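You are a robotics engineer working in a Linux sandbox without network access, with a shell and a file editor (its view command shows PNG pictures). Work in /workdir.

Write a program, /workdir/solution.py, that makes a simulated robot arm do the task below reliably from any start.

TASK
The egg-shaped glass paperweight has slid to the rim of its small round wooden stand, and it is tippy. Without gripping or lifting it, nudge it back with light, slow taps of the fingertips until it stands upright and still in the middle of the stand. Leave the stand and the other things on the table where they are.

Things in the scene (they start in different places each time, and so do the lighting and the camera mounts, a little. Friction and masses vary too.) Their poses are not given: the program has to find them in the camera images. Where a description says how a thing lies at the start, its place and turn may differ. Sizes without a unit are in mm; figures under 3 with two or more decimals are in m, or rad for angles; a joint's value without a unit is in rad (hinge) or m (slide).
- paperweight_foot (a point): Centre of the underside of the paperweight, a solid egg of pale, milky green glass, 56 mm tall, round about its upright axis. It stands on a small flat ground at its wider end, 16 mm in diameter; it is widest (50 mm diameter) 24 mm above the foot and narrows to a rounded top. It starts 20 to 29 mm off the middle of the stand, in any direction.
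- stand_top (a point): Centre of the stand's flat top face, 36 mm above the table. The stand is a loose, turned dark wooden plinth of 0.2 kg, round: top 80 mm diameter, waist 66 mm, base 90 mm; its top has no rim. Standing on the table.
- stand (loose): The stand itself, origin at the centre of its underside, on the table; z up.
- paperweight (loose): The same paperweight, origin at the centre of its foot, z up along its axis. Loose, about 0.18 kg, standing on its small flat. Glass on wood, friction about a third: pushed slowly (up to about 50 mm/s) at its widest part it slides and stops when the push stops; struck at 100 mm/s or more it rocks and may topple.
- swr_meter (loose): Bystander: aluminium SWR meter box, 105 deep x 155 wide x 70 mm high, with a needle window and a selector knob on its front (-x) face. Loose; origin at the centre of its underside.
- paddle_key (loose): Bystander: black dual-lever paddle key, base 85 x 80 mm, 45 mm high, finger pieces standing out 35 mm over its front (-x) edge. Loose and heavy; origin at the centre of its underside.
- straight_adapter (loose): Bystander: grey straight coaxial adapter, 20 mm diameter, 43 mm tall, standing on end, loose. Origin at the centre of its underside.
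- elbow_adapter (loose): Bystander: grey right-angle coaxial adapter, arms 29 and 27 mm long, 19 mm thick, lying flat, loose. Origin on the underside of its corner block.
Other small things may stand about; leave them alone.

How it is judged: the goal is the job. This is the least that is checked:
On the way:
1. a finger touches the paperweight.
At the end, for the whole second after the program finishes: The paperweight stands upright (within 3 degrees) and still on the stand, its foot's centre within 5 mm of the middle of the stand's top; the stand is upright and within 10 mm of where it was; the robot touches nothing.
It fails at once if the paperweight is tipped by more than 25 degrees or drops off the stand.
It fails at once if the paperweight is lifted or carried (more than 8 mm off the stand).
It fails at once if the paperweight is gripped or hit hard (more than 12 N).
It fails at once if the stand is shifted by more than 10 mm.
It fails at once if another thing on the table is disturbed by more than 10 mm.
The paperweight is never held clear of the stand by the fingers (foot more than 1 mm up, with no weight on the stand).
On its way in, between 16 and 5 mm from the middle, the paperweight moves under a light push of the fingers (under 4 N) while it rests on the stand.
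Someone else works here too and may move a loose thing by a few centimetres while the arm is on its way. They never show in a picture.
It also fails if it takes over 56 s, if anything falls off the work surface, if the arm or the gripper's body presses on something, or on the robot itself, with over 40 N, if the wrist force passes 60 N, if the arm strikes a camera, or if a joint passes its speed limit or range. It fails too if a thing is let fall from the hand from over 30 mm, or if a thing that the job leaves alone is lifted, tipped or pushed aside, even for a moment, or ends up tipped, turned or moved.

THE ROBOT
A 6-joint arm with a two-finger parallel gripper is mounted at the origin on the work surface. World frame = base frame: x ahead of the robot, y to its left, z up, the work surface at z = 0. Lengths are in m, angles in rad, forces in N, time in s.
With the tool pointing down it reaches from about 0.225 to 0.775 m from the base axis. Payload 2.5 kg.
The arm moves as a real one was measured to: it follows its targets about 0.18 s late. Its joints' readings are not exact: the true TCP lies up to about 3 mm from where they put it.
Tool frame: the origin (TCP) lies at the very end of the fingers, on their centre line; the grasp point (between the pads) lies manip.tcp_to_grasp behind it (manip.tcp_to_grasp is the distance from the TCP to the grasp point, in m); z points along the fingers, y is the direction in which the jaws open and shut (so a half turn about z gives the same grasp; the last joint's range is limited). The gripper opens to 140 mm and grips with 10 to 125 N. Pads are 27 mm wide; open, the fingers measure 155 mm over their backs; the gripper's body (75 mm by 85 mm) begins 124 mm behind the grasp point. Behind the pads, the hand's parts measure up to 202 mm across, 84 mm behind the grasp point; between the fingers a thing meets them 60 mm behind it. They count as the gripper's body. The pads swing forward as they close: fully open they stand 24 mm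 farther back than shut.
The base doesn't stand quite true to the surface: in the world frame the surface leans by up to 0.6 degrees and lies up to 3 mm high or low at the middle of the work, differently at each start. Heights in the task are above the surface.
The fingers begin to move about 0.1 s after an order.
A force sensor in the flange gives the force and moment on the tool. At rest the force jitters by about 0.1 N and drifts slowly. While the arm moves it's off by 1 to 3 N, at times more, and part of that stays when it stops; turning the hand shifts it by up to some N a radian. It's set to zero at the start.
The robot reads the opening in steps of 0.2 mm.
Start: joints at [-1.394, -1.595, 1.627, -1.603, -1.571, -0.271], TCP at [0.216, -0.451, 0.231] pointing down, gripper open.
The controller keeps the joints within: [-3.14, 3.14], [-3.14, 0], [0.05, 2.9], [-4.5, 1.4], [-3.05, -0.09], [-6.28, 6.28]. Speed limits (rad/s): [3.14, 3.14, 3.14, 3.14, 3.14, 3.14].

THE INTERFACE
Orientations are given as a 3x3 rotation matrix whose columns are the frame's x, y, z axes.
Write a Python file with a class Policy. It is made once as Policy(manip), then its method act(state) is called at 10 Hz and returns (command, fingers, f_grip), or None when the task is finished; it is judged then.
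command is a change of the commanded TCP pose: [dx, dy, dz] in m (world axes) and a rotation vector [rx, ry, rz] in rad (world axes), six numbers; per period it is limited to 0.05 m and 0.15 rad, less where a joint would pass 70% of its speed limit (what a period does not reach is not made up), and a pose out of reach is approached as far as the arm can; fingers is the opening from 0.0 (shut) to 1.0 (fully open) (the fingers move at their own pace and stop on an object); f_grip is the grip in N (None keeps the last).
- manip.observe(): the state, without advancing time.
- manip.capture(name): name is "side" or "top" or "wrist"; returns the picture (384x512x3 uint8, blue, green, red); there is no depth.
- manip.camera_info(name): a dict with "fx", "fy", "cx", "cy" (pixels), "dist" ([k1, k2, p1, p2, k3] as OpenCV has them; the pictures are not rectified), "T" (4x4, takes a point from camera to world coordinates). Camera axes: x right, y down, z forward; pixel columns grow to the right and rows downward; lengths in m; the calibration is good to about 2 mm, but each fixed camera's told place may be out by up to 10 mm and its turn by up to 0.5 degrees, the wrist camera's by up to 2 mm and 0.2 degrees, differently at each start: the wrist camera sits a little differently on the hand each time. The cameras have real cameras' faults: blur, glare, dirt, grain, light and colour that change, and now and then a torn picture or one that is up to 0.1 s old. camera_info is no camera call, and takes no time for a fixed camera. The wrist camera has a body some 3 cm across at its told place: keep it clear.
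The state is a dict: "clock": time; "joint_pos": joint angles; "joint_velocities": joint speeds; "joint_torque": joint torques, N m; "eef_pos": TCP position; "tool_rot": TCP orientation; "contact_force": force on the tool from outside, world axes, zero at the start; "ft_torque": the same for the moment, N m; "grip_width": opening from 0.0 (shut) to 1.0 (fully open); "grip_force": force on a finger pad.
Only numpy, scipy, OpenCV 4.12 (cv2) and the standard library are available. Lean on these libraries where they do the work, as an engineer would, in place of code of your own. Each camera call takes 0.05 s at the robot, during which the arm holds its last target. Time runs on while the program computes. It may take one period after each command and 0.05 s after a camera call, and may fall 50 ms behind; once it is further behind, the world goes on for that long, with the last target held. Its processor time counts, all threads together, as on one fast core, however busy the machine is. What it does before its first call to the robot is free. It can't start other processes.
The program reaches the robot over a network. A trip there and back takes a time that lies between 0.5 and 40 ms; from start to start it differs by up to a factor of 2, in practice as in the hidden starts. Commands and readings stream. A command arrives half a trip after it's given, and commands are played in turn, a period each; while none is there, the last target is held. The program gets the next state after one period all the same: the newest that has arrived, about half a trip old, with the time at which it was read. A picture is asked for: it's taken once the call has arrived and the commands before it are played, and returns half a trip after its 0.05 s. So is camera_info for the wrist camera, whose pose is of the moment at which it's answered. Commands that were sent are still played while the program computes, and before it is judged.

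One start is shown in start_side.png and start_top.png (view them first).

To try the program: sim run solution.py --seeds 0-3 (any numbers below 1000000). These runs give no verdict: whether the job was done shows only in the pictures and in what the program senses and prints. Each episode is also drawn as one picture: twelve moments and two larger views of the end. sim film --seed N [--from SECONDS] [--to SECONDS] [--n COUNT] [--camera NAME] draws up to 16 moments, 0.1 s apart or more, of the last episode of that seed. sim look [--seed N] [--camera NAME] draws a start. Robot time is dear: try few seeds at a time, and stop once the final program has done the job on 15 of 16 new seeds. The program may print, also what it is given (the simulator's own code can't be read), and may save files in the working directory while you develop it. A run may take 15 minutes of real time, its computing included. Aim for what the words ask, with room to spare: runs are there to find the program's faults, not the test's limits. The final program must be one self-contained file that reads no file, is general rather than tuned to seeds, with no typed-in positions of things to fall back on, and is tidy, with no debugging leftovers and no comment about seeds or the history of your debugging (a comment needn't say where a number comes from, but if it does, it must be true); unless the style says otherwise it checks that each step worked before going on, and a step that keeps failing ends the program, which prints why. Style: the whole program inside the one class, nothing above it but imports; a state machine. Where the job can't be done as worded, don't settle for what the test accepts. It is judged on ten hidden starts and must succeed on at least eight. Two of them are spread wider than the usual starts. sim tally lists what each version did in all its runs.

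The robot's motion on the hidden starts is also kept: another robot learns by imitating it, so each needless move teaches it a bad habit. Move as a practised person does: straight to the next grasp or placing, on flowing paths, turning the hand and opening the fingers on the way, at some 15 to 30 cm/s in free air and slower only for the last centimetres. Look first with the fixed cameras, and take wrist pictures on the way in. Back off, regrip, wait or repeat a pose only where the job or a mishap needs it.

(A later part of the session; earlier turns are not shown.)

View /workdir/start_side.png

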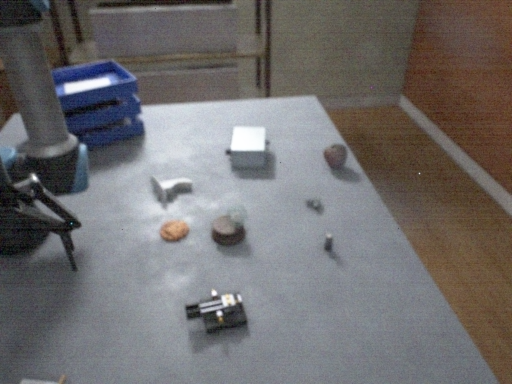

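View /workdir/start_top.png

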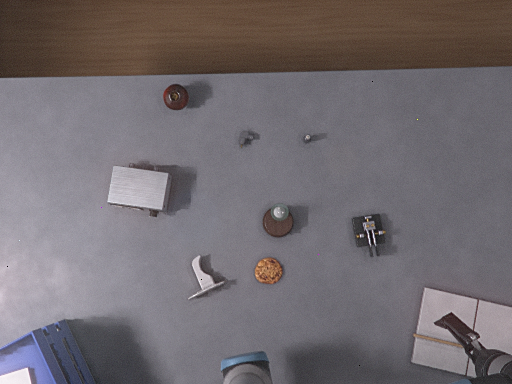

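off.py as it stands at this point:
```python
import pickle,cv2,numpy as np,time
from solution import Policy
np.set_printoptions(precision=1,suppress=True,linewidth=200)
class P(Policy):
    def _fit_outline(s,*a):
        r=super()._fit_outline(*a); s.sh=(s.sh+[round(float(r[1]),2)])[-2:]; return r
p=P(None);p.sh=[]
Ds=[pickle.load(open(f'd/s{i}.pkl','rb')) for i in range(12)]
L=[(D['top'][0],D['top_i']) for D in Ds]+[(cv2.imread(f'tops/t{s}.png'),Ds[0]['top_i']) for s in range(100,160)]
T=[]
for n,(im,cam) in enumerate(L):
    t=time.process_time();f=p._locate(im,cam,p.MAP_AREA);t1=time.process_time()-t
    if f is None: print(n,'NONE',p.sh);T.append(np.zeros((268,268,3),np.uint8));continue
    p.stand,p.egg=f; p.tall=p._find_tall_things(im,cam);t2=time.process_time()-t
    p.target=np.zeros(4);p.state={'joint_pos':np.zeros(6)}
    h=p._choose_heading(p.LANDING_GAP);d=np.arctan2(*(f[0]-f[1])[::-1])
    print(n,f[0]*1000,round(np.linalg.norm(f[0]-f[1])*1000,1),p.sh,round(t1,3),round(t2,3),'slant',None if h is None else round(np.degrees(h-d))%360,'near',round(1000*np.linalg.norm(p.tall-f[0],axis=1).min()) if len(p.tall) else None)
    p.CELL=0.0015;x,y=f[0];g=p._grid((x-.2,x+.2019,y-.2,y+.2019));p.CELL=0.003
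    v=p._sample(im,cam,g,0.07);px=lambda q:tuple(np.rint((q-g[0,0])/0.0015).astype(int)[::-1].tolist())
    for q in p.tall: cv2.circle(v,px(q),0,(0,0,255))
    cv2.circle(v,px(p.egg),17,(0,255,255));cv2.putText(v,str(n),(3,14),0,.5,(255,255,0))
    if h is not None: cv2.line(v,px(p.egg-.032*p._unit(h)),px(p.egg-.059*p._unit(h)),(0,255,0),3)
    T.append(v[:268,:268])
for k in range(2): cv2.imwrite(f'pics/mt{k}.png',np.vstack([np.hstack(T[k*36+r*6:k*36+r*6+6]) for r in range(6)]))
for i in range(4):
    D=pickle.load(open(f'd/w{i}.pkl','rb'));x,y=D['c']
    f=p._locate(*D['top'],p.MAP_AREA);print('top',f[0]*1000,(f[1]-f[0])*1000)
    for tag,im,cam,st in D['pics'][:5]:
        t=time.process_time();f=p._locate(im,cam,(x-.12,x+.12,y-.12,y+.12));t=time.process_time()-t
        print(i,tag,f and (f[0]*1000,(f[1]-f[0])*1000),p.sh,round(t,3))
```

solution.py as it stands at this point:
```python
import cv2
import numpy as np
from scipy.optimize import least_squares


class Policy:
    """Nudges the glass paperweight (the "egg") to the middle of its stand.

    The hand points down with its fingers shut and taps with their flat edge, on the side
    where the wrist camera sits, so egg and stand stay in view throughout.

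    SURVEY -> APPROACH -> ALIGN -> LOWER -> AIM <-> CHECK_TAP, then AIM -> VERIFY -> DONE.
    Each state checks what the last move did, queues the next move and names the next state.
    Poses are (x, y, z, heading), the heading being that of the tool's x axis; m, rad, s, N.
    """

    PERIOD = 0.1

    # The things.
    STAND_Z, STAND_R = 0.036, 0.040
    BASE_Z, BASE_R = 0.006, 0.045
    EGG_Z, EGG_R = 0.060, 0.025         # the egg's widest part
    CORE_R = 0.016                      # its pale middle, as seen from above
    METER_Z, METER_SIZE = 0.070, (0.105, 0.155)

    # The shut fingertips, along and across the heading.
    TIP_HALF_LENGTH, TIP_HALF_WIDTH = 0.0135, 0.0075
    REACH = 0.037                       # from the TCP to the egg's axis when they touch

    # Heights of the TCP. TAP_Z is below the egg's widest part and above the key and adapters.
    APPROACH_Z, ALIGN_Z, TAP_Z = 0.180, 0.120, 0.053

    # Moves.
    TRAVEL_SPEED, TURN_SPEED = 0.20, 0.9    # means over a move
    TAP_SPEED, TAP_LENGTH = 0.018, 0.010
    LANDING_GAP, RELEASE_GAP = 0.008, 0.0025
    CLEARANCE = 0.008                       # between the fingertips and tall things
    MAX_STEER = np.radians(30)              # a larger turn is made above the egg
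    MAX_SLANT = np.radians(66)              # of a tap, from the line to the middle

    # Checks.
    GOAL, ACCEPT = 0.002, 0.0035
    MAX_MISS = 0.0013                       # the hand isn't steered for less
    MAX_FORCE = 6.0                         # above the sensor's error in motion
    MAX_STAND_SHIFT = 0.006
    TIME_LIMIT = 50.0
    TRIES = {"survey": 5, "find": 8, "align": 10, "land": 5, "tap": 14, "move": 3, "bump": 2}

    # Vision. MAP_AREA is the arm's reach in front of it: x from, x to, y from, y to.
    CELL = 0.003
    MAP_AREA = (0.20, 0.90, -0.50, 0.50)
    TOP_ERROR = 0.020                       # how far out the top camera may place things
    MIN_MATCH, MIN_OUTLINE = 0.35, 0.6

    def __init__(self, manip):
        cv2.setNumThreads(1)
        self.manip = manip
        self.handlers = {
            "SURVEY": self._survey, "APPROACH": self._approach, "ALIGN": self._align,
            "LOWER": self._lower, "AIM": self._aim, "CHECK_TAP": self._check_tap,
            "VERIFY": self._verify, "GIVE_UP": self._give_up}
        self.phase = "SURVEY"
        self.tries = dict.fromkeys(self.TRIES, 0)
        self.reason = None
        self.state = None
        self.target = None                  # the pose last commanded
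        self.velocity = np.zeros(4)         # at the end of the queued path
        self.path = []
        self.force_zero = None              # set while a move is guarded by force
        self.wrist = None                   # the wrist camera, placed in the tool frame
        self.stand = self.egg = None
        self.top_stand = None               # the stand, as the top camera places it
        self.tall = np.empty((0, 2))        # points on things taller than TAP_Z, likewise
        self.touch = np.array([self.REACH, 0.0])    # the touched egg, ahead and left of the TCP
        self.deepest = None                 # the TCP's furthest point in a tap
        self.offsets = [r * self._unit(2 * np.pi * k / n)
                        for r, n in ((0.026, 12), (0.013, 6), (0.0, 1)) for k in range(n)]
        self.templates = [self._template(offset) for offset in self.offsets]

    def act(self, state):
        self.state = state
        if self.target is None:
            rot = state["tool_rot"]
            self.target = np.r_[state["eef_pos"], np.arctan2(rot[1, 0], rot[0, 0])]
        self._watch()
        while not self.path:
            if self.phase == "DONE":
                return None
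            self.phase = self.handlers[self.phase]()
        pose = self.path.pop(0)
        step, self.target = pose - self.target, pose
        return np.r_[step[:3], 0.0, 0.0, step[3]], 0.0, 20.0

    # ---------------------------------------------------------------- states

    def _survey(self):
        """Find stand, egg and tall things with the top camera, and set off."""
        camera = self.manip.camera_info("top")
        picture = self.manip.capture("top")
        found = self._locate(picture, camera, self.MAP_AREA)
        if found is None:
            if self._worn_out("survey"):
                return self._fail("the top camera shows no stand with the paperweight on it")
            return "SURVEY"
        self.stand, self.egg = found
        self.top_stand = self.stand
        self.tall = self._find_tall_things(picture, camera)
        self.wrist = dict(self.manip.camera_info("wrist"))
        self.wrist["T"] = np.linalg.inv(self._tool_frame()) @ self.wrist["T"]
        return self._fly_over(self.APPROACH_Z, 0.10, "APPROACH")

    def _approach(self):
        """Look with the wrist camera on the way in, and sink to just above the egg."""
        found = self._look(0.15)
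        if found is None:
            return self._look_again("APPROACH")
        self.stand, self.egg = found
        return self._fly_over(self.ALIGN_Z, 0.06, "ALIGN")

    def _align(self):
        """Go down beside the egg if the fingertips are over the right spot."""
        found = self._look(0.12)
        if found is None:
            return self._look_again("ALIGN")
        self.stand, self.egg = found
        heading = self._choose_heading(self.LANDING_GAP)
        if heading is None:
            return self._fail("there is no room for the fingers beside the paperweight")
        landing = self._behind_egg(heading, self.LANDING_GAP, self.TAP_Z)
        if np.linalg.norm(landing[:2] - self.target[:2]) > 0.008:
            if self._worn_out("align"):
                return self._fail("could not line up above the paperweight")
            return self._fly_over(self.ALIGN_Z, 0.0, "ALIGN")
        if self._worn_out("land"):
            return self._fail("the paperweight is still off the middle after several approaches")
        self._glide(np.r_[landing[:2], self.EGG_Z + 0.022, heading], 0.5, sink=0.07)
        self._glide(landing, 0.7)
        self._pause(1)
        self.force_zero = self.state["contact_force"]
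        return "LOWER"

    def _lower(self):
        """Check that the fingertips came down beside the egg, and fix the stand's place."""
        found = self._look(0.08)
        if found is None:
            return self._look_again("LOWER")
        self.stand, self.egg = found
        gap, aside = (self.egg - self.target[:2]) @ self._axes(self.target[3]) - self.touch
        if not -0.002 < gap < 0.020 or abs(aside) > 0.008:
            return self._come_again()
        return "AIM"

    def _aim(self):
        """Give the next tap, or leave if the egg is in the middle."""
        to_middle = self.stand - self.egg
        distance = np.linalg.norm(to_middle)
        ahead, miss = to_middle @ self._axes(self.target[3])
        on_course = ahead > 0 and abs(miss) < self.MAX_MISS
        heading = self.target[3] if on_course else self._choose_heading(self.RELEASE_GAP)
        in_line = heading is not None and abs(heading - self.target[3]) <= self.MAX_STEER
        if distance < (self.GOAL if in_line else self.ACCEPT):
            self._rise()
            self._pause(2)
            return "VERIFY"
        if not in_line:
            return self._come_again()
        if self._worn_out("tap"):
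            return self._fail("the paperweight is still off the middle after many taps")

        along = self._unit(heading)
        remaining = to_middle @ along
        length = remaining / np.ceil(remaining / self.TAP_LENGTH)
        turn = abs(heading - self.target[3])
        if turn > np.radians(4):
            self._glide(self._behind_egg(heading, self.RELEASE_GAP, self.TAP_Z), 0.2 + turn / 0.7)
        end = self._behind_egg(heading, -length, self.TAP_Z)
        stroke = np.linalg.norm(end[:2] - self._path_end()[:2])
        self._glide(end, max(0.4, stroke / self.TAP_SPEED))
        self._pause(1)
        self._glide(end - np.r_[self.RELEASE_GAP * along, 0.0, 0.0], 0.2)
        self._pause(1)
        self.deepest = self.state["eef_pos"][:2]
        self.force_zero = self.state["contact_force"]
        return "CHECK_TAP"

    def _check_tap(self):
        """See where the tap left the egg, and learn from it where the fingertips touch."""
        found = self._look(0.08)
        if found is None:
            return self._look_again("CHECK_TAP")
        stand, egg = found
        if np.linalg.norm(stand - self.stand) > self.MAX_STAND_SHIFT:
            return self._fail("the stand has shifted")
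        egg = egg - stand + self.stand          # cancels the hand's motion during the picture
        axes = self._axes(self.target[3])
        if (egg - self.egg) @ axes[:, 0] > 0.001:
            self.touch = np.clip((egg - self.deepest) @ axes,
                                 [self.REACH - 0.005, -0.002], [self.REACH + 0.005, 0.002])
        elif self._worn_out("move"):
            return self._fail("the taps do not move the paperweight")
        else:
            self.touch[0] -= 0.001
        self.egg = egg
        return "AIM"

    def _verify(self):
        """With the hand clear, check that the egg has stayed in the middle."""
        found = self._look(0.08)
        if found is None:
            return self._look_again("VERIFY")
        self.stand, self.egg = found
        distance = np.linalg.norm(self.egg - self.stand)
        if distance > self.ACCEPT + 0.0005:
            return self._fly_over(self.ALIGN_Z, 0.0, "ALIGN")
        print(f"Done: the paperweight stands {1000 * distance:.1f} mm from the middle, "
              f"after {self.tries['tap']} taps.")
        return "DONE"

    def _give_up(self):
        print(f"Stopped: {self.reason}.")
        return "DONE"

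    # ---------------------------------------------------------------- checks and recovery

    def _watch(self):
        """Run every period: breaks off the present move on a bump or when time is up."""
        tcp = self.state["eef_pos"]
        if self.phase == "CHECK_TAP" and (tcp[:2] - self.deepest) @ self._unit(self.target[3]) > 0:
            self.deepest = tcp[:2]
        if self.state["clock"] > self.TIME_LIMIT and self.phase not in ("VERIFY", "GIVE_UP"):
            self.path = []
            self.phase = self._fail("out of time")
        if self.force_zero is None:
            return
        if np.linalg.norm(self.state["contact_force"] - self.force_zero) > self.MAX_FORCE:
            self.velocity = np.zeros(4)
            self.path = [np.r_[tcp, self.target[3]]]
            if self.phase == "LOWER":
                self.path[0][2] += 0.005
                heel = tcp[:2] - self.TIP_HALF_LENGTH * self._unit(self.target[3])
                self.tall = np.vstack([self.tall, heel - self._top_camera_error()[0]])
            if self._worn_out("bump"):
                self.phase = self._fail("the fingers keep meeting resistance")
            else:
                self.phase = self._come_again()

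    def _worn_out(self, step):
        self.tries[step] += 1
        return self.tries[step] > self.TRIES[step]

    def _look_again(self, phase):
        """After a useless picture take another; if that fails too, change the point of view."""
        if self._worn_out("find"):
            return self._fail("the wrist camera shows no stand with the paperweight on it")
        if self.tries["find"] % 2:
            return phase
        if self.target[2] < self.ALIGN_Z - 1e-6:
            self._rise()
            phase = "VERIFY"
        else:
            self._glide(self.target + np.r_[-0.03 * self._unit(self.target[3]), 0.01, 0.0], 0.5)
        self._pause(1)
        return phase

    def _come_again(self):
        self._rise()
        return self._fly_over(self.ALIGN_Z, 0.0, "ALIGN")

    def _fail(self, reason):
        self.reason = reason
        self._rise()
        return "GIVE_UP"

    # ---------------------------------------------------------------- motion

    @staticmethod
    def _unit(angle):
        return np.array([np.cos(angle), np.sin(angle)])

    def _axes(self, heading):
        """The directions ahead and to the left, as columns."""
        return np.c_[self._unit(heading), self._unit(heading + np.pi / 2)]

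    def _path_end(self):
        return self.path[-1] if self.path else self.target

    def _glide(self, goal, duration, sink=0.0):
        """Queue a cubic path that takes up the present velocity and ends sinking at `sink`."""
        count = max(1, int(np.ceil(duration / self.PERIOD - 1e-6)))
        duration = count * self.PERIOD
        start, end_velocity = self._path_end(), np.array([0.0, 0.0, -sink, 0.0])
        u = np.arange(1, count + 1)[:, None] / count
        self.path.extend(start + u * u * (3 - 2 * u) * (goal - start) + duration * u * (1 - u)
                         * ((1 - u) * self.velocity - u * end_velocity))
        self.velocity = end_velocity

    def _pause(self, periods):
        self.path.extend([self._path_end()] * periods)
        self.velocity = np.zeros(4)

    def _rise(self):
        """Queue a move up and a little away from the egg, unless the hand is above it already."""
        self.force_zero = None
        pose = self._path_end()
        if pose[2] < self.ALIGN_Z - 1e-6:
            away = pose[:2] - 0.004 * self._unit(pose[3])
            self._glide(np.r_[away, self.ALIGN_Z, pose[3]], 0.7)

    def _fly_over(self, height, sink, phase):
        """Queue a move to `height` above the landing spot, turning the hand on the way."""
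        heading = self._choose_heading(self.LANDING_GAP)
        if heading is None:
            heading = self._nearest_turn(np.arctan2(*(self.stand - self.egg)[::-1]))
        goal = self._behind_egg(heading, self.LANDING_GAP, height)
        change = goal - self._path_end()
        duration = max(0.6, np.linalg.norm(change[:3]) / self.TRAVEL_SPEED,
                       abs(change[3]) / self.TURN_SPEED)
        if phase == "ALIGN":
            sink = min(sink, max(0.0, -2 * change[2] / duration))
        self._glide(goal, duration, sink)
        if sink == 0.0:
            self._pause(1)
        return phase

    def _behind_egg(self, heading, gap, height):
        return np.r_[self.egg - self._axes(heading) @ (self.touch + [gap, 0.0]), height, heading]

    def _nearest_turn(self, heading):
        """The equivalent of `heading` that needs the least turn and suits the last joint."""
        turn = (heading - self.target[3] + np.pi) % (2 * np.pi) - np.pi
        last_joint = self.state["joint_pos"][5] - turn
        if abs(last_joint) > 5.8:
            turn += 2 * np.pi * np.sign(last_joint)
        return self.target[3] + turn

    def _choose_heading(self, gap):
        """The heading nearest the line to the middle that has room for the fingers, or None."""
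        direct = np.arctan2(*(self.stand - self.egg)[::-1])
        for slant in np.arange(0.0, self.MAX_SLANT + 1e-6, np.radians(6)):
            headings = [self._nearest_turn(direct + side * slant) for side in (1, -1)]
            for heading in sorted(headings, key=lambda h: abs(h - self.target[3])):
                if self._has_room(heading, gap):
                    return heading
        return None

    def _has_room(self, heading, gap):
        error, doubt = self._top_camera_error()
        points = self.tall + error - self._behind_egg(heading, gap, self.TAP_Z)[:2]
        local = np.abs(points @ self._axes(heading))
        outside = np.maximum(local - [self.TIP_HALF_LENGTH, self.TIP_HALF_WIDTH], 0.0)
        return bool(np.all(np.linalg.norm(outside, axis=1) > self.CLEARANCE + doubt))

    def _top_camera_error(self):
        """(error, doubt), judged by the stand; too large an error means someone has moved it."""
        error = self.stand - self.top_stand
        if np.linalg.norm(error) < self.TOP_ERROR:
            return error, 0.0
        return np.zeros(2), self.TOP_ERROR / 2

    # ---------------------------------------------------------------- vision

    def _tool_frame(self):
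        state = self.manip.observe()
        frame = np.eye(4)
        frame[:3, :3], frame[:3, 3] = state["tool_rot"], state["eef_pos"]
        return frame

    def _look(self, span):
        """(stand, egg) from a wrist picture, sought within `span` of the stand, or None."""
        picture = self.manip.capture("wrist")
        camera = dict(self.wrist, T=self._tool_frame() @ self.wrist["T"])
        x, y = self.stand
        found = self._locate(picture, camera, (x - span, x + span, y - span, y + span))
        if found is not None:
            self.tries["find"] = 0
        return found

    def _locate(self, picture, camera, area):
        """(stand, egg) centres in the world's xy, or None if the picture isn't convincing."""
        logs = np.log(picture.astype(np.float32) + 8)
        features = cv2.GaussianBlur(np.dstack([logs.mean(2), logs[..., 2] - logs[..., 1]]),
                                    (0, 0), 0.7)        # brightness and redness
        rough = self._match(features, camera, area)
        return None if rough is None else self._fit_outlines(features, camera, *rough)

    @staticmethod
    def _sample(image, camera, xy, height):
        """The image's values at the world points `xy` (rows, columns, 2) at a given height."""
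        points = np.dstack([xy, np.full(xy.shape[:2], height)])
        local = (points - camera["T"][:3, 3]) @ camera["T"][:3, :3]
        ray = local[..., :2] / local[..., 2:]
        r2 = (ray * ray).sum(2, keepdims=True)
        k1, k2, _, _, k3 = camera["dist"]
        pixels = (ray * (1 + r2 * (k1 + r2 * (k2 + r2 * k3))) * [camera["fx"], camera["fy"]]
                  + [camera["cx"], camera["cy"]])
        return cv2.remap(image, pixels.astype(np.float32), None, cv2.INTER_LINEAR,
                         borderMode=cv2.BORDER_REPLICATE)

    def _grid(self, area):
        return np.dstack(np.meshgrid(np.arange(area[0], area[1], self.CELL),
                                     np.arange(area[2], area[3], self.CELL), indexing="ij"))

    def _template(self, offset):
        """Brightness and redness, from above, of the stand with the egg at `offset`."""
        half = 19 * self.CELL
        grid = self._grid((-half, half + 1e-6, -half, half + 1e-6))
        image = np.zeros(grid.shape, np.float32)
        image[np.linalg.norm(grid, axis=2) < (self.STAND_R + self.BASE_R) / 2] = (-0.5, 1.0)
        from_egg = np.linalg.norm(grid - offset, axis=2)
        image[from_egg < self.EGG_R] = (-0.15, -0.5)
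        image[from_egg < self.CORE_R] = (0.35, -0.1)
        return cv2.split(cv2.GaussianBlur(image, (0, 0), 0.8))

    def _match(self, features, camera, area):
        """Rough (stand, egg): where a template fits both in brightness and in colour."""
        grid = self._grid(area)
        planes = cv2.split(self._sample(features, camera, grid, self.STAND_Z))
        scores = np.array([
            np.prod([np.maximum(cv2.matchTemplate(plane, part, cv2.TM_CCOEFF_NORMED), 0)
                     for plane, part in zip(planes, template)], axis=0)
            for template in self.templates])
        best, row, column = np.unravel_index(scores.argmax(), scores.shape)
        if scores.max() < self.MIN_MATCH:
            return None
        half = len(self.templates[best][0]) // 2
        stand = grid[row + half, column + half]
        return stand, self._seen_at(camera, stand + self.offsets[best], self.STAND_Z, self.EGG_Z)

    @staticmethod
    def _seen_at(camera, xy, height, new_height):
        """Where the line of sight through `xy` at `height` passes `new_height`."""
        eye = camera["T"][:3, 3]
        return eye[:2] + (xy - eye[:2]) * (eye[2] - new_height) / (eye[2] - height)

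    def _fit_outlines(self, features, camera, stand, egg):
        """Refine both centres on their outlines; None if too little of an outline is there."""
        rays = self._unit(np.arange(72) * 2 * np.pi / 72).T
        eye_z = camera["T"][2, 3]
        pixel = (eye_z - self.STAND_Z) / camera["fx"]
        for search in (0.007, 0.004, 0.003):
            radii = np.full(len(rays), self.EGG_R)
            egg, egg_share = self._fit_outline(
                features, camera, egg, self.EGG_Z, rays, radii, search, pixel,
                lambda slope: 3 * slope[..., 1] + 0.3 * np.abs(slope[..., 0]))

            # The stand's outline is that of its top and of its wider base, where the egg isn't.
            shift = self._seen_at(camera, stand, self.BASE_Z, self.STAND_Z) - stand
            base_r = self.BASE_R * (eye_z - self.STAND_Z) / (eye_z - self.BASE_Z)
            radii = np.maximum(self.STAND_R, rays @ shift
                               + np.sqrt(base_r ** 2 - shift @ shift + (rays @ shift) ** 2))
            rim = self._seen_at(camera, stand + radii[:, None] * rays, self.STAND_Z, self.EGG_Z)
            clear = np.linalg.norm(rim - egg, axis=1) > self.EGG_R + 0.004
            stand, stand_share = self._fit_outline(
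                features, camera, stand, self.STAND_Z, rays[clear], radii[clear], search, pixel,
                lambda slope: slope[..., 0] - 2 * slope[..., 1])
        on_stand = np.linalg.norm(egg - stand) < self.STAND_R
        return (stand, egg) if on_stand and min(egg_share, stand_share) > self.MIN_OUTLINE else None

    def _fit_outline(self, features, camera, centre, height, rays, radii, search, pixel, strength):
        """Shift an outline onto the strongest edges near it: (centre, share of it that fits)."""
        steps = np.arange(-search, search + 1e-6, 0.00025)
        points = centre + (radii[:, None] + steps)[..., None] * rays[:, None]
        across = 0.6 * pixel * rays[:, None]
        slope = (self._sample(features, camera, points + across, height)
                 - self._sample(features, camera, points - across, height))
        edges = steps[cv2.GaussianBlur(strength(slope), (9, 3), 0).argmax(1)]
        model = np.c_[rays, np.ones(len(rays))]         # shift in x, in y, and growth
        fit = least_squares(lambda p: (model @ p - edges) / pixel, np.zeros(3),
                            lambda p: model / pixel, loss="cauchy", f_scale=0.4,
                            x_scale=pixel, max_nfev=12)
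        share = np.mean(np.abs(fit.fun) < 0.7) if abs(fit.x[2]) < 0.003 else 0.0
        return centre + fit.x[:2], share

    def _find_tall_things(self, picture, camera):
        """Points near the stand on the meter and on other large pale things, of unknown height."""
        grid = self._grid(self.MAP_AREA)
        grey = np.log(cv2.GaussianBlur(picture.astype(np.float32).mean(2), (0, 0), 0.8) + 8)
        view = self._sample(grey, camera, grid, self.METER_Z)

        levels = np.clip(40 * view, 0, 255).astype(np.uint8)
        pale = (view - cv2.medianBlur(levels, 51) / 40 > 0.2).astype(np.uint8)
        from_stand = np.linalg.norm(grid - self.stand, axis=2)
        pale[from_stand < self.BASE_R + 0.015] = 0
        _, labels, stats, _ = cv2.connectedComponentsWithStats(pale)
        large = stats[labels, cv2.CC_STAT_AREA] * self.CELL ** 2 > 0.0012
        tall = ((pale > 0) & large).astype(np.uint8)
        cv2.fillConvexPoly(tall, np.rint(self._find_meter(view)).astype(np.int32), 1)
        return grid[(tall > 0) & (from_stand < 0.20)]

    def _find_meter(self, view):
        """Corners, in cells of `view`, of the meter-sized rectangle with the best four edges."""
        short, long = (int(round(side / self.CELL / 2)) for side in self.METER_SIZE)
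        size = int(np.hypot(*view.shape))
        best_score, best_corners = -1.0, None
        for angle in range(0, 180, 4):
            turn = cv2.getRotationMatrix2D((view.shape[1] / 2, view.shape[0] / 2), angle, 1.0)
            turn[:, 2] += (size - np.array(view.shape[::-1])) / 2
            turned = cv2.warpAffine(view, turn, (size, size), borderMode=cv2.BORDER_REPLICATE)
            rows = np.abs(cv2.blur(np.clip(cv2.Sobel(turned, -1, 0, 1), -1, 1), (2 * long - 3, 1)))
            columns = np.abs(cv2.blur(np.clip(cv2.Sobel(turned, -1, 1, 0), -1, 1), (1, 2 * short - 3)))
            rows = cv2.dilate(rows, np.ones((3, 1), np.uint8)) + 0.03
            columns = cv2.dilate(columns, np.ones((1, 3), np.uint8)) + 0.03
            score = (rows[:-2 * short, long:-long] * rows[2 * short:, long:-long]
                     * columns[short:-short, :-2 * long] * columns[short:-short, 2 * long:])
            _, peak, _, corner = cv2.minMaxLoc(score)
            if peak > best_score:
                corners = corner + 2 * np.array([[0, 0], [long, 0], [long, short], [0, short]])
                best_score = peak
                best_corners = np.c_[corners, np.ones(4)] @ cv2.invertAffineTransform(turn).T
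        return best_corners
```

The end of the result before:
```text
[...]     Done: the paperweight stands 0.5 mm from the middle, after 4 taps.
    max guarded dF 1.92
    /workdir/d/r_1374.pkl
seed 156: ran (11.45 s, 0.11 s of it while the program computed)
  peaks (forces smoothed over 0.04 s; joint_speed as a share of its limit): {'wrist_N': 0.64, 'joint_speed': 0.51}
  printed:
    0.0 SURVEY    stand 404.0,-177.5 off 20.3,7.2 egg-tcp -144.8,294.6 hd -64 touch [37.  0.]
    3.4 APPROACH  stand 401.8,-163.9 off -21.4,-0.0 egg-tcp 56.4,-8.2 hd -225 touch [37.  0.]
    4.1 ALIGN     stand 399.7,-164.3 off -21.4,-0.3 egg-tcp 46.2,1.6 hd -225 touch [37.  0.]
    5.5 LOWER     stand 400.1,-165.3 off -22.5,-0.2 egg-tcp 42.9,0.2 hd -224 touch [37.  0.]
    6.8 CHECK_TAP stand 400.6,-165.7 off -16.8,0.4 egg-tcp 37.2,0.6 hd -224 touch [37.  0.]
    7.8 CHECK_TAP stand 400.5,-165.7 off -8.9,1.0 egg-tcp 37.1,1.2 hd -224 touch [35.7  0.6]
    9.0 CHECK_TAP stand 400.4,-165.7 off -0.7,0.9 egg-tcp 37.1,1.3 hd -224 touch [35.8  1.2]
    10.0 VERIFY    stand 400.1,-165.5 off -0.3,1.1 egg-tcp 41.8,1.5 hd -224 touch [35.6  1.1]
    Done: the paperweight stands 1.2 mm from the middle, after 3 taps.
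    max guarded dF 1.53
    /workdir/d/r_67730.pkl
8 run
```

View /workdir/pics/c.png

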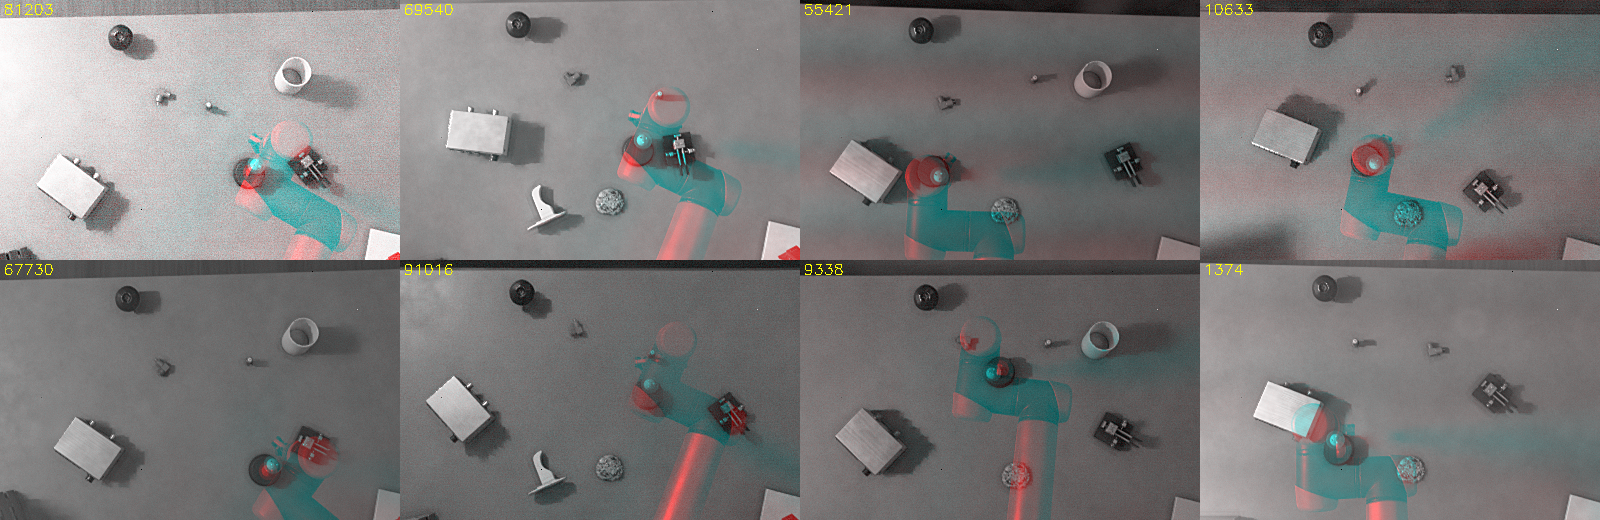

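```bash
cd /workdir; rm d/r_*
cat dev.py - > devA.py <<'E'
B2=Policy
class Policy(B2):
    def _find_tall_things(s,p,c):
        d=s.egg-s.stand; d/=np.linalg.norm(d); n=np.array([-d[1],d[0]])
        return np.array([s.stand+d*a+n*b for a in np.arange(.074,.15,.003) for b in np.arange(-.075,.075,.003)])
E
cat dev.py - > devB.py <<'E'
B2=Policy
class Policy(B2):
    def _locate(s,p,c,a):
        f=super()._locate(p,c,a)
        if s.phase=='SURVEY':
            d=f[0]-f[1]; d*=0.06/np.linalg.norm(d); return f[0]+d,f[1]+d
        return f
    def _aim(s):
        if s.tries['tap']==2: s.touch[0]-=0.006
        return super()._aim()
E
sim run devA.py --seeds 7 | grep -v drawn; sim run devB.py --seeds 10,11| grep -v drawn
```

```text
seed 7: ran (22.1 s)
  peaks (forces smoothed over 0.04 s; joint_speed as a share of its limit): {'wrist_N': 0.72, 'joint_speed': 0.42}
  printed:
    0.0 SURVEY    stand 473.0,50.4 off -20.6,8.6 egg-tcp -361.2,456.8 hd -64 touch [37.  0.]
    3.1 APPROACH  stand 472.9,59.0 off -12.9,18.9 egg-tcp 40.5,8.0 hd -33 touch [37.  0.]
    3.8 ALIGN     stand 472.1,57.0 off -13.7,18.3 egg-tcp 45.2,-2.3 hd -35 touch [37.  0.]
    5.2 LOWER     stand 472.4,55.8 off -14.1,18.1 egg-tcp 45.2,-1.3 hd -34 touch [37.  0.]
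    6.7 CHECK_TAP stand 472.1,56.3 off -9.5,17.6 egg-tcp 37.2,0.8 hd -38 touch [37.  0.]
    9.4 ALIGN     stand 474.7,55.3 off -17.0,-11.0 egg-tcp 41.6,3.3 hd -136 touch [35.8  0.6]
    10.8 LOWER     stand 474.5,55.0 off -17.9,-10.0 egg-tcp 43.8,0.8 hd -133 touch [35.8  0.6]
    12.4 CHECK_TAP stand 474.7,55.7 off -10.0,-7.7 egg-tcp 37.0,1.0 hd -128 touch [35.8  0.6]
    13.9 ALIGN     stand 474.8,55.8 off -10.0,-7.0 egg-tcp 43.7,0.4 hd -120 touch [35.7  1.2]
    15.4 ALIGN     stand 472.6,56.9 off -9.6,6.0 egg-tcp 42.5,-0.1 hd -56 touch [35.7  1.2]
    16.8 LOWER     stand 473.0,56.5 off -10.6,5.4 egg-tcp 43.5,1.1 hd -57 touch [35.7  1.2]
    18.6 CHECK_TAP stand 473.6,57.0 off -5.6,0.1 egg-tcp 38.0,1.9 hd -84 touch [35.7  1.2]
    19.6 CHECK_TAP stand 473.6,56.9 off -1.3,-0.1 egg-tcp 37.5,1.7 hd -84 touch [36.7  1.3]
    20.6 VERIFY    stand 473.4,56.6 off -1.2,0.2 egg-tcp 41.8,1.8 hd -84 touch [36.   1.1]
    Done: the paperweight stands 1.3 mm from the middle, after 4 taps.
    max guarded dF 1.92
    /workdir/d/r_50134.pkl
1 run
seed 10: ran (18.03 s, 0.09 s of it while the program computed)
  peaks (forces smoothed over 0.04 s; joint_speed as a share of its limit): {'wrist_N': 0.88, 'joint_speed': 0.44}
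  printed:
    0.0 SURVEY    stand 499.1,-149.3 off -23.4,-2.3 egg-tcp -172.7,382.9 hd -64 touch [37.  0.]
    2.3 APPROACH  stand 505.1,-143.8 off -24.4,-0.8 egg-tcp -17.4,7.2 hd -59 touch [37.  0.]
    3.0 ALIGN     stand 499.6,-141.7 off -24.0,0.1 egg-tcp 40.5,-3.4 hd -57 touch [37.  0.]
    4.3 LOWER     stand 501.7,-147.6 off -25.1,-0.0 egg-tcp 50.1,-1.5 hd -57 touch [37.  0.]
    6.0 CHECK_TAP stand 501.4,-147.1 off -18.6,-0.2 egg-tcp 37.0,-0.1 hd -57 touch [37.  0.]
    7.2 CHECK_TAP stand 501.5,-146.8 off -9.1,-0.4 egg-tcp 37.4,-0.1 hd -57 touch [35.5 -0.2]
    8.7 CHECK_TAP NONE
    8.7 CHECK_TAP stand 501.5,-146.7 off 5.2,-1.0 egg-tcp 37.0,-0.6 hd -57 touch [30.1 -0.3]
    12.9 ALIGN     stand 500.0,-153.8 off -5.5,-0.7 egg-tcp 38.5,2.2 hd 112 touch [35.8 -0.9]
    14.3 LOWER     stand 500.7,-153.2 off -5.9,-0.0 egg-tcp 43.5,-1.8 hd 120 touch [35.8 -0.9]
    15.6 CHECK_TAP stand 500.9,-153.6 off -1.0,-0.2 egg-tcp 36.9,-1.1 hd 120 touch [35.8 -0.9]
    16.6 VERIFY    stand 500.7,-153.5 off -0.5,-0.0 egg-tcp 41.6,-0.8 hd 120 touch [35.3 -1.1]
    Done: the paperweight stands 0.5 mm from the middle, after 4 taps.
    max guarded dF 2.23
    /workdir/d/r_4293.pkl
seed 11: ran (19.15 s, 0.1 s of it while the program computed)
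  peaks (forces smoothed over 0.04 s; joint_speed as a share of its limit): {'wrist_N': 0.84, 'joint_speed': 0.4}
  printed:
    0.0 SURVEY    stand 456.6,-84.5 off 16.3,-13.4 egg-tcp -209.8,361.6 hd -64 touch [37.  0.]
    3.0 APPROACH  stand 468.5,-81.9 off -19.7,-0.1 egg-tcp -8.2,-11.1 hd 76 touch [37.  0.]
    3.7 ALIGN     stand 467.4,-89.2 off -20.4,0.5 egg-tcp 36.9,-0.0 hd 77 touch [37.  0.]
    4.5 ALIGN     stand 467.9,-85.9 off -20.8,0.1 egg-tcp 47.9,0.5 hd 75 touch [37.  0.]
    5.9 LOWER     stand 467.8,-85.2 off -21.0,-0.2 egg-tcp 45.6,0.1 hd 75 touch [37.  0.]
    7.2 CHECK_TAP stand 467.6,-85.4 off -16.1,-0.4 egg-tcp 37.2,-0.1 hd 75 touch [37.  0.]
    8.3 CHECK_TAP stand 467.6,-85.2 off -8.7,-0.6 egg-tcp 37.1,-0.2 hd 75 touch [35.4 -0.2]
    9.8 CHECK_TAP stand 467.5,-84.9 off 4.8,-0.9 egg-tcp 36.8,-0.4 hd 75 touch [29.3 -0.4]
    14.0 ALIGN     stand 469.6,-79.3 off -4.8,0.1 egg-tcp 36.7,-1.5 hd 244 touch [34.6 -0.7]
    15.4 LOWER     stand 469.5,-79.7 off -5.0,-0.2 egg-tcp 42.8,-0.8 hd 242 touch [34.6 -0.7]
    16.7 CHECK_TAP stand 469.6,-79.8 off -0.0,-0.3 egg-tcp 37.1,-0.8 hd 242 touch [34.6 -0.7]
    17.7 VERIFY    stand 469.2,-79.6 off 0.1,-0.2 egg-tcp 41.3,-1.1 hd 242 touch [35.1 -0.9]
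    Done: the paperweight stands 0.2 mm from the middle, after 4 taps.
    max guarded dF 1.88
    /workdir/d/r_63484.pkl
2 run
```

```bash
cd /workdir; cat > an.py <<'E'
import pickle,glob,cv2,numpy as np
from solution import Policy
np.set_printoptions(precision=2,suppress=True,linewidth=200)
class P(Policy):
    def _fit_outline(s,*a):
        r=super()._fit_outline(*a); s.sh=(s.sh+[round(float(r[1]),2)])[-2:]; return r
p=P(None);p.sh=[]
def score(pic,cam,area):
    lo,hi=0,1
    logs=np.log(pic.astype(np.float32)+8);F=cv2.GaussianBlur(np.dstack([logs.mean(2),logs[...,2]-logs[...,1]]),(0,0),.7)
    for _ in range(7):
        p.MIN_MATCH=(lo+hi)/2
        if p._match(F,cam,area) is None: hi=p.MIN_MATCH
        else: lo=p.MIN_MATCH
    p.MIN_MATCH=Policy.MIN_MATCH; return round(lo,2)
for f in glob.glob('d/r_*'):
    Q=pickle.load(open(f,'rb'))['pics'][:-1]
    for i,(ph,pic,cam,area,r,st) in enumerate(Q):
        p._locate(pic,cam,area);o=''
        if ph in('APPROACH','ALIGN'):
            ref=next(q for q in Q[i:] if q[0]=='LOWER')
            H=lambda s:np.r_[np.c_[s['tool_rot'],s['eef_pos']],[[0,0,0,1]]]
            X=np.array([0.0708,-0.0233,-0.2242,1]);mv=cam['T'][:3,3]-(H(st)@X)[:3]
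            o=('moved',mv*1000,'err',(r[0]-ref[4][0])*1000)
        print(f,ph,score(pic,cam,area),p.sh,o)
        if r is None: cv2.imwrite('pics/none.png',cv2.resize(pic,None,fx=2,fy=2))
E
python3 an.py
```

View /workdir/pics/none.png

```text
d/r_63484.pkl SURVEY 0.77 [1.0, 1.0] 
d/r_63484.pkl APPROACH 0.81 [0.78, 1.0] ('moved', array([ 0.5 ,  3.4 , -7.02]), 'err', array([0.72, 3.27]))
d/r_63484.pkl ALIGN 0.79 [0.92, 1.0] ('moved', array([-0.37, -7.55, -7.63]), 'err', array([-0.47, -4.05]))
d/r_63484.pkl ALIGN 0.73 [0.96, 0.9] ('moved', array([-0.11, -0.64,  0.69]), 'err', array([ 0.09, -0.75]))
d/r_63484.pkl LOWER 0.73 [0.89, 0.88] 
d/r_63484.pkl CHECK_TAP 0.66 [0.9, 1.0] 
d/r_63484.pkl CHECK_TAP 0.61 [0.88, 1.0] 
d/r_63484.pkl CHECK_TAP 0.47 [1.0, 0.94] 
d/r_63484.pkl ALIGN 0.66 [1.0, 1.0] ('moved', array([ 0.9 ,  0.19, -0.04]), 'err', array([0.09, 0.41]))
d/r_63484.pkl LOWER 0.52 [1.0, 1.0] 
d/r_63484.pkl CHECK_TAP 0.41 [1.0, 0.96] 
d/r_63484.pkl VERIFY 0.63 [1.0, 0.97] 
d/r_4293.pkl SURVEY 0.76 [1.0, 0.98] 
d/r_4293.pkl APPROACH 0.61 [0.81, 1.0] ('moved', array([ 4.45,  5.12, -6.88]), 'err', array([3.45, 3.76]))
d/r_4293.pkl ALIGN 0.79 [0.94, 1.0] ('moved', array([-3.52,  7.78, -7.46]), 'err', array([-2.13,  5.91]))
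d/r_4293.pkl LOWER 0.76 [1.0, 1.0] 
d/r_4293.pkl CHECK_TAP 0.69 [0.94, 1.0] 
d/r_4293.pkl CHECK_TAP 0.54 [0.89, 1.0] 
d/r_4293.pkl CHECK_TAP 0.34 [0.89, 1.0] 
d/r_4293.pkl CHECK_TAP 0.34 [1.0, 0.93] 
d/r_4293.pkl ALIGN 0.67 [1.0, 1.0] ('moved', array([-0.4 , -0.7 , -0.05]), 'err', array([-0.67, -0.53]))
d/r_4293.pkl LOWER 0.51 [1.0, 0.95] 
d/r_4293.pkl CHECK_TAP 0.45 [1.0, 0.96] 
d/r_4293.pkl VERIFY 0.62 [1.0, 0.99] 
d/r_50134.pkl SURVEY 0.8 [1.0, 1.0] 
d/r_50134.pkl APPROACH 0.77 [0.96, 1.0] ('moved', array([ 1.87,  5.07, -7.07]), 'err', array([0.54, 3.24]))
d/r_50134.pkl ALIGN 0.75 [0.97, 1.0] ('moved', array([ 0.03,  1.27, -8.3 ]), 'err', array([-0.21,  1.27]))
d/r_50134.pkl LOWER 0.64 [0.93, 1.0] 
d/r_50134.pkl CHECK_TAP 0.61 [0.85, 1.0] 
d/r_50134.pkl ALIGN 0.75 [0.92, 1.0] ('moved', array([-0.46,  0.64, -0.04]), 'err', array([0.19, 0.34]))
d/r_50134.pkl LOWER 0.7 [0.89, 1.0] 
d/r_50134.pkl CHECK_TAP 0.66 [0.81, 1.0] 
d/r_50134.pkl ALIGN 0.72 [0.88, 1.0] ('moved', array([ 0.47,  0.22, -0.04]), 'err', array([ 1.78, -0.63]))
d/r_50134.pkl ALIGN 0.73 [0.93, 1.0] ('moved', array([ 0.11,  1.4 , -0.06]), 'err', array([-0.44,  0.42]))
d/r_50134.pkl LOWER 0.62 [0.81, 1.0] 
d/r_50134.pkl CHECK_TAP 0.61 [0.83, 1.0] 
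d/r_50134.pkl CHECK_TAP 0.58 [0.88, 0.94] 
d/r_50134.pkl VERIFY 0.71 [1.0, 1.0]
```

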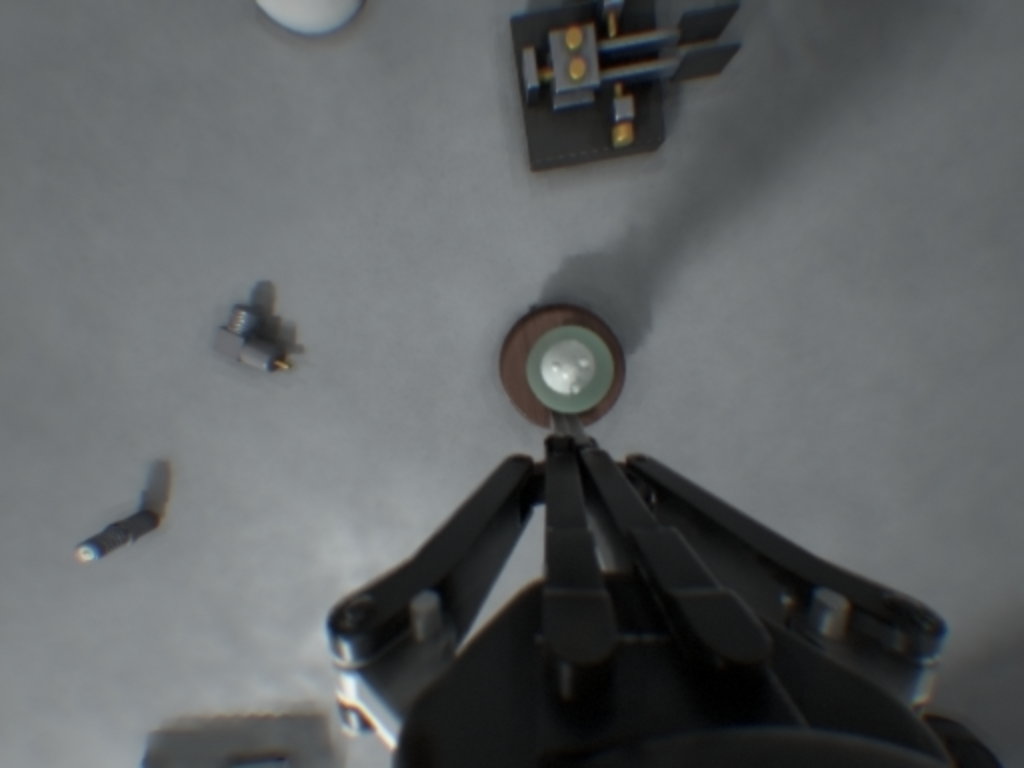

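```bash
cd /workdir; python3 - <<'E'
s=open('solution.py').read()
def R(a,b):
    global s
    assert s.count(a)==1,a
    s=s.replace(a,b)
R("MIN_MATCH, MIN_OUTLINE = 0.35, 0.6","MIN_MATCH, MIN_OUTLINE = 0.2, 0.55")
R("""                        for r, n in ((0.026, 12), (0.013, 6), (0.0, 1)) for k in range(n)]""",
"""                        for r, n in ((0.027, 12), (0.018, 8), (0.009, 6), (0.0, 1))
                        for k in range(n)]""")
R("""        picture = self.manip.capture("wrist")
        camera = dict(self.wrist, T=self._tool_frame() @ self.wrist["T"])
""","""        before = self._tool_frame()
        picture = self.manip.capture("wrist")
        tool = 0.7 * before + 0.3 * self._tool_frame()      # it is taken early in the call
        camera = dict(self.wrist, T=tool @ self.wrist["T"])
""")
R("""        planes = cv2.split(self._sample(features, camera, grid, self.STAND_Z))
""","""        brightness, redness = cv2.split(self._sample(features, camera, grid, self.STAND_Z))
        floor = np.percentile(brightness, 70) - 0.6     # so that the black fingers count for less
        planes = np.maximum(brightness, np.float32(floor)), redness
""")
R("""        if phase == "ALIGN":
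            sink = min(sink, max(0.0, -2 * change[2] / duration))
""","""        if phase == "ALIGN" and np.linalg.norm(change[:2]) > 0.025:
            sink = 0.0                          # after a large correction, look again from rest
""")
R("""        ahead, miss = to_middle @ self._axes(self.target[3])
        on_course = ahead > 0 and abs(miss) < self.MAX_MISS
        heading = self.target[3] if on_course else self._choose_heading(self.RELEASE_GAP)
        in_line = heading is not None and abs(heading - self.target[3]) <= self.MAX_STEER
        if distance < (self.GOAL if in_line else self.ACCEPT):
""","""        heading = self._tap_heading()
        if distance < (self.ACCEPT if heading is None else self.GOAL):
""")
R("        if not in_line:\n","        if heading is None:\n")
R("""    def _choose_heading(self, gap):""",'''    def _tap_heading(self):
        """The heading for a tap from where the fingers are, or None if they must go round."""
        present = self.target[3]
        ahead, miss = (self.stand - self.egg) @ self._axes(present)
        if ahead > 0 and abs(miss) < self.MAX_MISS:
            return present
        heading = self._choose_heading(self.RELEASE_GAP)
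        if heading is not None and abs(heading - present) <= self.MAX_STEER:
            return heading
        return present if ahead > self.GOAL else None

    def _choose_heading(self, gap):''')
open('solution.py','w').write(s)
a=open('an.py').read().replace("print(f,ph,score(pic,cam,area),p.sh,o)","print(ph,score(pic,cam,area),p.sh,end=' | ')")
open('an.py','w').write(a)
E
python3 an.py; echo; OMP_NUM_THREADS=1 python3 off.py | awk '/NONE/ || NR<14 || NR>72'
cat > stress.py <<'E'
import pickle,glob,cv2,numpy as np
from solution import Policy
p=Policy(None);rng=np.random.default_rng(0)
Q=[q for f in glob.glob('d/r_*') for q in pickle.load(open(f,'rb'))['pics'][1:-1] if q[4] is not None]
def tear(i):
    i=i.copy();r=rng.integers(140,220);i[r:]=np.roll(i[r:],rng.integers(3,15),1);return i
for name,fn in dict(dark=lambda i:i*.3+rng.normal(0,2,i.shape),noise=lambda i:i+rng.normal(0,10,i.shape),blur=lambda i:cv2.GaussianBlur(i,(0,0),2),haze=lambda i:i*.35+110+rng.normal(0,2,i.shape),over=lambda i:i*2.2,tear=tear).items():
    E=[]
    for ph,pic,cam,area,r,st in Q:
        g=p._locate(np.clip(fn(pic.astype(np.float32)),0,255).astype(np.uint8),cam,area)
        E.append(np.nan if g is None else 1000*np.linalg.norm(g[1]-g[0]-r[1]+r[0]))
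    print(name,'rejected',np.isnan(E).sum(),'of',len(E),'worst mm',np.sort(np.nan_to_num(E))[-4:].round(1))
E
python3 stress.py
```

```text
SURVEY 0.71 [1.0, 1.0] | APPROACH 0.81 [0.76, 1.0] | ALIGN 0.78 [0.92, 1.0] | ALIGN 0.76 [0.96, 0.9] | LOWER 0.75 [0.89, 0.88] | CHECK_TAP 0.73 [0.9, 1.0] | CHECK_TAP 0.61 [0.88, 1.0] | CHECK_TAP 0.58 [1.0, 0.96] | ALIGN 0.69 [1.0, 1.0] | LOWER 0.59 [1.0, 1.0] | CHECK_TAP 0.5 [1.0, 0.96] | VERIFY 0.68 [1.0, 0.97] | SURVEY 0.73 [1.0, 0.98] | APPROACH 0.66 [0.79, 1.0] | ALIGN 0.78 [0.94, 1.0] | LOWER 0.75 [1.0, 1.0] | CHECK_TAP 0.7 [0.92, 1.0] | CHECK_TAP 0.66 [0.88, 1.0] | CHECK_TAP 0.54 [1.0, 0.93] | CHECK_TAP 0.55 [1.0, 0.93] | ALIGN 0.66 [1.0, 1.0] | LOWER 0.57 [1.0, 0.95] | CHECK_TAP 0.56 [1.0, 0.96] | VERIFY 0.66 [1.0, 1.0] | SURVEY 0.77 [1.0, 1.0] | APPROACH 0.74 [0.96, 1.0] | ALIGN 0.71 [0.97, 1.0] | LOWER 0.63 [0.94, 1.0] | CHECK_TAP 0.64 [0.89, 1.0] | ALIGN 0.73 [0.92, 1.0] | LOWER 0.69 [0.85, 1.0] | CHECK_TAP 0.66 [0.79, 1.0] | ALIGN 0.75 [0.83, 1.0] | ALIGN 0.67 [0.94, 1.0] | LOWER 0.59 [0.79, 1.0] | CHECK_TAP 0.59 [0.83, 1.0] | CHECK_TAP 0.55 [0.9, 0.96] | VERIFY 0.7 [1.0, 1.0] | 
dark rejected 2 of 34 worst mm [1.5 1.7 2.  2.3]
noise rejected 17 of 34 worst mm [1.4 2.6 2.9 3.9]
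blur rejected 0 of 34 worst mm [1.2 1.5 2.2 3.4]
haze rejected 1 of 34 worst mm [0.8 0.9 1.  1.1]
over rejected 0 of 34 worst mm [0.7 1.1 1.4 3.9]
tear rejected 2 of 34 worst mm [12.9 13.5 13.6 18.7]
Traceback (most recent call last):
  File "/workdir/off.py", line 16, in <module>
    h=p._choose_heading(p.LANDING_GAP);d=np.arctan2(*(f[0]-f[1])[::-1])
  File "/workdir/solution.py", line 351, in _choose_heading
    if self._has_room(heading, gap):
       ~~~~~~~~~~~~~~^^^^^^^^^^^^^^
  File "/workdir/solution.py", line 356, in _has_room
    error, doubt = self._top_camera_error()
                   ~~~~~~~~~~~~~~~~~~~~~~^^
  File "/workdir/solution.py", line 364, in _top_camera_error
    error = self.stand - self.top_stand
            ~~~~~~~~~~~^~~~~~~~~~~~~~~~
TypeError: unsupported operand type(s) for -: 'float' and 'NoneType'
```

```bash
cd /workdir; python3 - <<'E'
s=open('solution.py').read()
def R(a,b,n=1):
    global s
    assert s.count(a)==n,a
    s=s.replace(a,b)
R("(9, 3), 0)","(9, 9), 0)")
R("        found = self._look(0.15)\n","        found = self._glance()\n")
R("        found = self._look(0.12)\n","        found = self._look(self.egg)\n")
R('''learn from it where the fingertips touch."""
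        found = self._look(0.08)''','''learn from it where the fingertips touch."""
        axes = self._axes(self.target[3])
        found = self._look(self.deepest + axes @ self.touch)''')
R("""        axes = self._axes(self.target[3])
        if (egg - self.egg)""","        if (egg - self.egg)")
R("self._look(0.08)","self._look(self.egg)",2)
R('''    def _look(self, span):
        """(stand, egg) from a wrist picture, sought within `span` of the stand, or None."""
''','''    def _look(self, expected_egg):
        """(stand, egg) or None. Pictures can be torn, so a surprise needs a second witness."""
        witnesses = [(self.stand, expected_egg)]
        for _ in range(3):
            found = self._glance()
            if found is None:
                return None
            for stand, egg in witnesses:
                if (np.linalg.norm(found[0] - stand) < self.MAX_STAND_SHIFT
                        and np.linalg.norm(found[1] - found[0] - (egg - stand)) < self.AGREEMENT):
                    self.tries["find"] = 0
                    return found
            witnesses.append(found)
        return None

    def _glance(self):
        """(stand, egg) from one wrist picture, sought around the stand's last place, or None."""
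''')
R("""        x, y = self.stand
        found = self._locate(picture, camera, (x - span, x + span, y - span, y + span))
        if found is not None:
            self.tries["find"] = 0
        return found
""","""        (x, y), span = self.stand, self.WRIST_SPAN
        return self._locate(picture, camera, (x - span, x + span, y - span, y + span))
""")
R("    MIN_MATCH,","    WRIST_SPAN = 0.15\n    AGREEMENT = 0.003\n    MIN_MATCH,")
open('solution.py','w').write(s)
E
sed -i 's/p.stand,p.egg=f; /p.stand,p.egg=f; p.top_stand=p.stand; /' off.py
python3 stress.py; OMP_NUM_THREADS=1 python3 off.py | awk '/NONE/ || NR<14 || NR>72'
```

```text
dark rejected 0 of 34 worst mm [1.2 1.3 1.7 2. ]
noise rejected 4 of 34 worst mm [2.1 2.5 3.4 3.5]
blur rejected 0 of 34 worst mm [1.4 1.4 1.5 2.1]
haze rejected 0 of 34 worst mm [0.8 0.8 1.  1. ]
over rejected 0 of 34 worst mm [0.8 0.8 1.  1.2]
tear rejected 2 of 34 worst mm [12.5 12.9 13.  19.2]
0 [558.  -94.8] 26.2 [1.0, 1.0] 0.072 0.152 slant 0 near None
1 [550.6 214.4] 23.0 [1.0, 1.0] 0.065 0.146 slant 0 near 72
2 [546.2 -64.8] 25.8 [1.0, 1.0] 0.065 0.146 slant 0 near None
3 [ 512.  -113.9] 20.8 [1.0, 1.0] 0.063 0.144 slant 0 near None
4 [678.4   0.8] 24.4 [1.0, 1.0] 0.065 0.145 slant 0 near None
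5 [523.7 140.7] 19.5 [1.0, 1.0] 0.064 0.145 slant 0 near 174
6 [541.7  73.9] 27.2 [1.0, 1.0] 0.066 0.148 slant 0 near 147
7 [473.   50.4] 22.3 [1.0, 1.0] 0.066 0.147 slant 0 near None
8 [503.5 161.9] 27.0 [1.0, 0.98] 0.066 0.149 slant 0 near 82
9 [ 510.1 -143.6] 25.5 [0.94, 1.0] 0.066 0.148 slant 0 near None
10 [ 499.  -149.3] 23.4 [1.0, 1.0] 0.066 0.148 slant 0 near None
11 [456.6 -84.5] 21.1 [1.0, 1.0] 0.066 0.148 slant 0 near None
12 [460.1 103.4] 27.2 [1.0, 1.0] 0.065 0.146 slant 0 near 191
top [558.  -94.8] [-26.   -3.2]
0 high (array([550.1, -96. ]), array([-26.3,  -2.9])) [1.0, 1.0] 0.017
0 mid (array([550.5, -96. ]), array([-26.7,  -3.4])) [1.0, 1.0] 0.016
0 mid (array([550.4, -96.1]), array([-26.7,  -3.4])) [1.0, 1.0] 0.016
0 low (array([551. , -96.2]), array([-26.8,  -3.4])) [1.0, 1.0] 0.016
0 low (array([551. , -96.2]), array([-26.7,  -3.4])) [1.0, 1.0] 0.017
top [550.6 214.4] [23.   0.4]
1 high (array([560.1, 200.7]), array([23.7,  0.9])) [1.0, 1.0] 0.016
1 mid (array([560.3, 200.5]), array([23.5,  0.9])) [1.0, 1.0] 0.016
1 mid (array([560.3, 200.5]), array([23.5,  1. ])) [1.0, 1.0] 0.016
1 low (array([559.9, 200.3]), array([23.5,  1.1])) [1.0, 1.0] 0.016
1 low (array([560. , 200.4]), array([23.5,  1.1])) [1.0, 1.0] 0.016
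top [546.2 -64.8] [-18.6 -17.8]
2 high (array([534.7, -68.4]), array([-17.7, -16.3])) [1.0, 1.0] 0.018
2 mid (array([534.8, -68.1]), array([-18. , -16.5])) [1.0, 1.0] 0.017
2 mid (array([534.8, -68.1]), array([-18.1, -16.6])) [1.0, 1.0] 0.017
2 low (array([535.2, -68.2]), array([-18.2, -16.6])) [1.0, 0.96] 0.018
2 low (array([535.1, -68.1]), array([-18.2, -16.6])) [1.0, 1.0] 0.017
top [ 512.  -113.9] [-7.3 19.4]
3 high (array([ 512.8, -103.3]), array([-7.6, 19.4])) [1.0, 1.0] 0.017
3 mid (array([ 512.5, -103.5]), array([-7.6, 19.3])) [1.0, 1.0] 0.019
3 mid (array([ 512.4, -103.5]), array([-7.5, 19.3])) [1.0, 1.0] 0.019
3 low (array([ 512.7, -103.7]), array([-8. , 19.5])) [1.0, 1.0] 0.018
3 low (array([ 512.6, -103.7]), array([-7.9, 19.5])) [1.0, 1.0] 0.018
```

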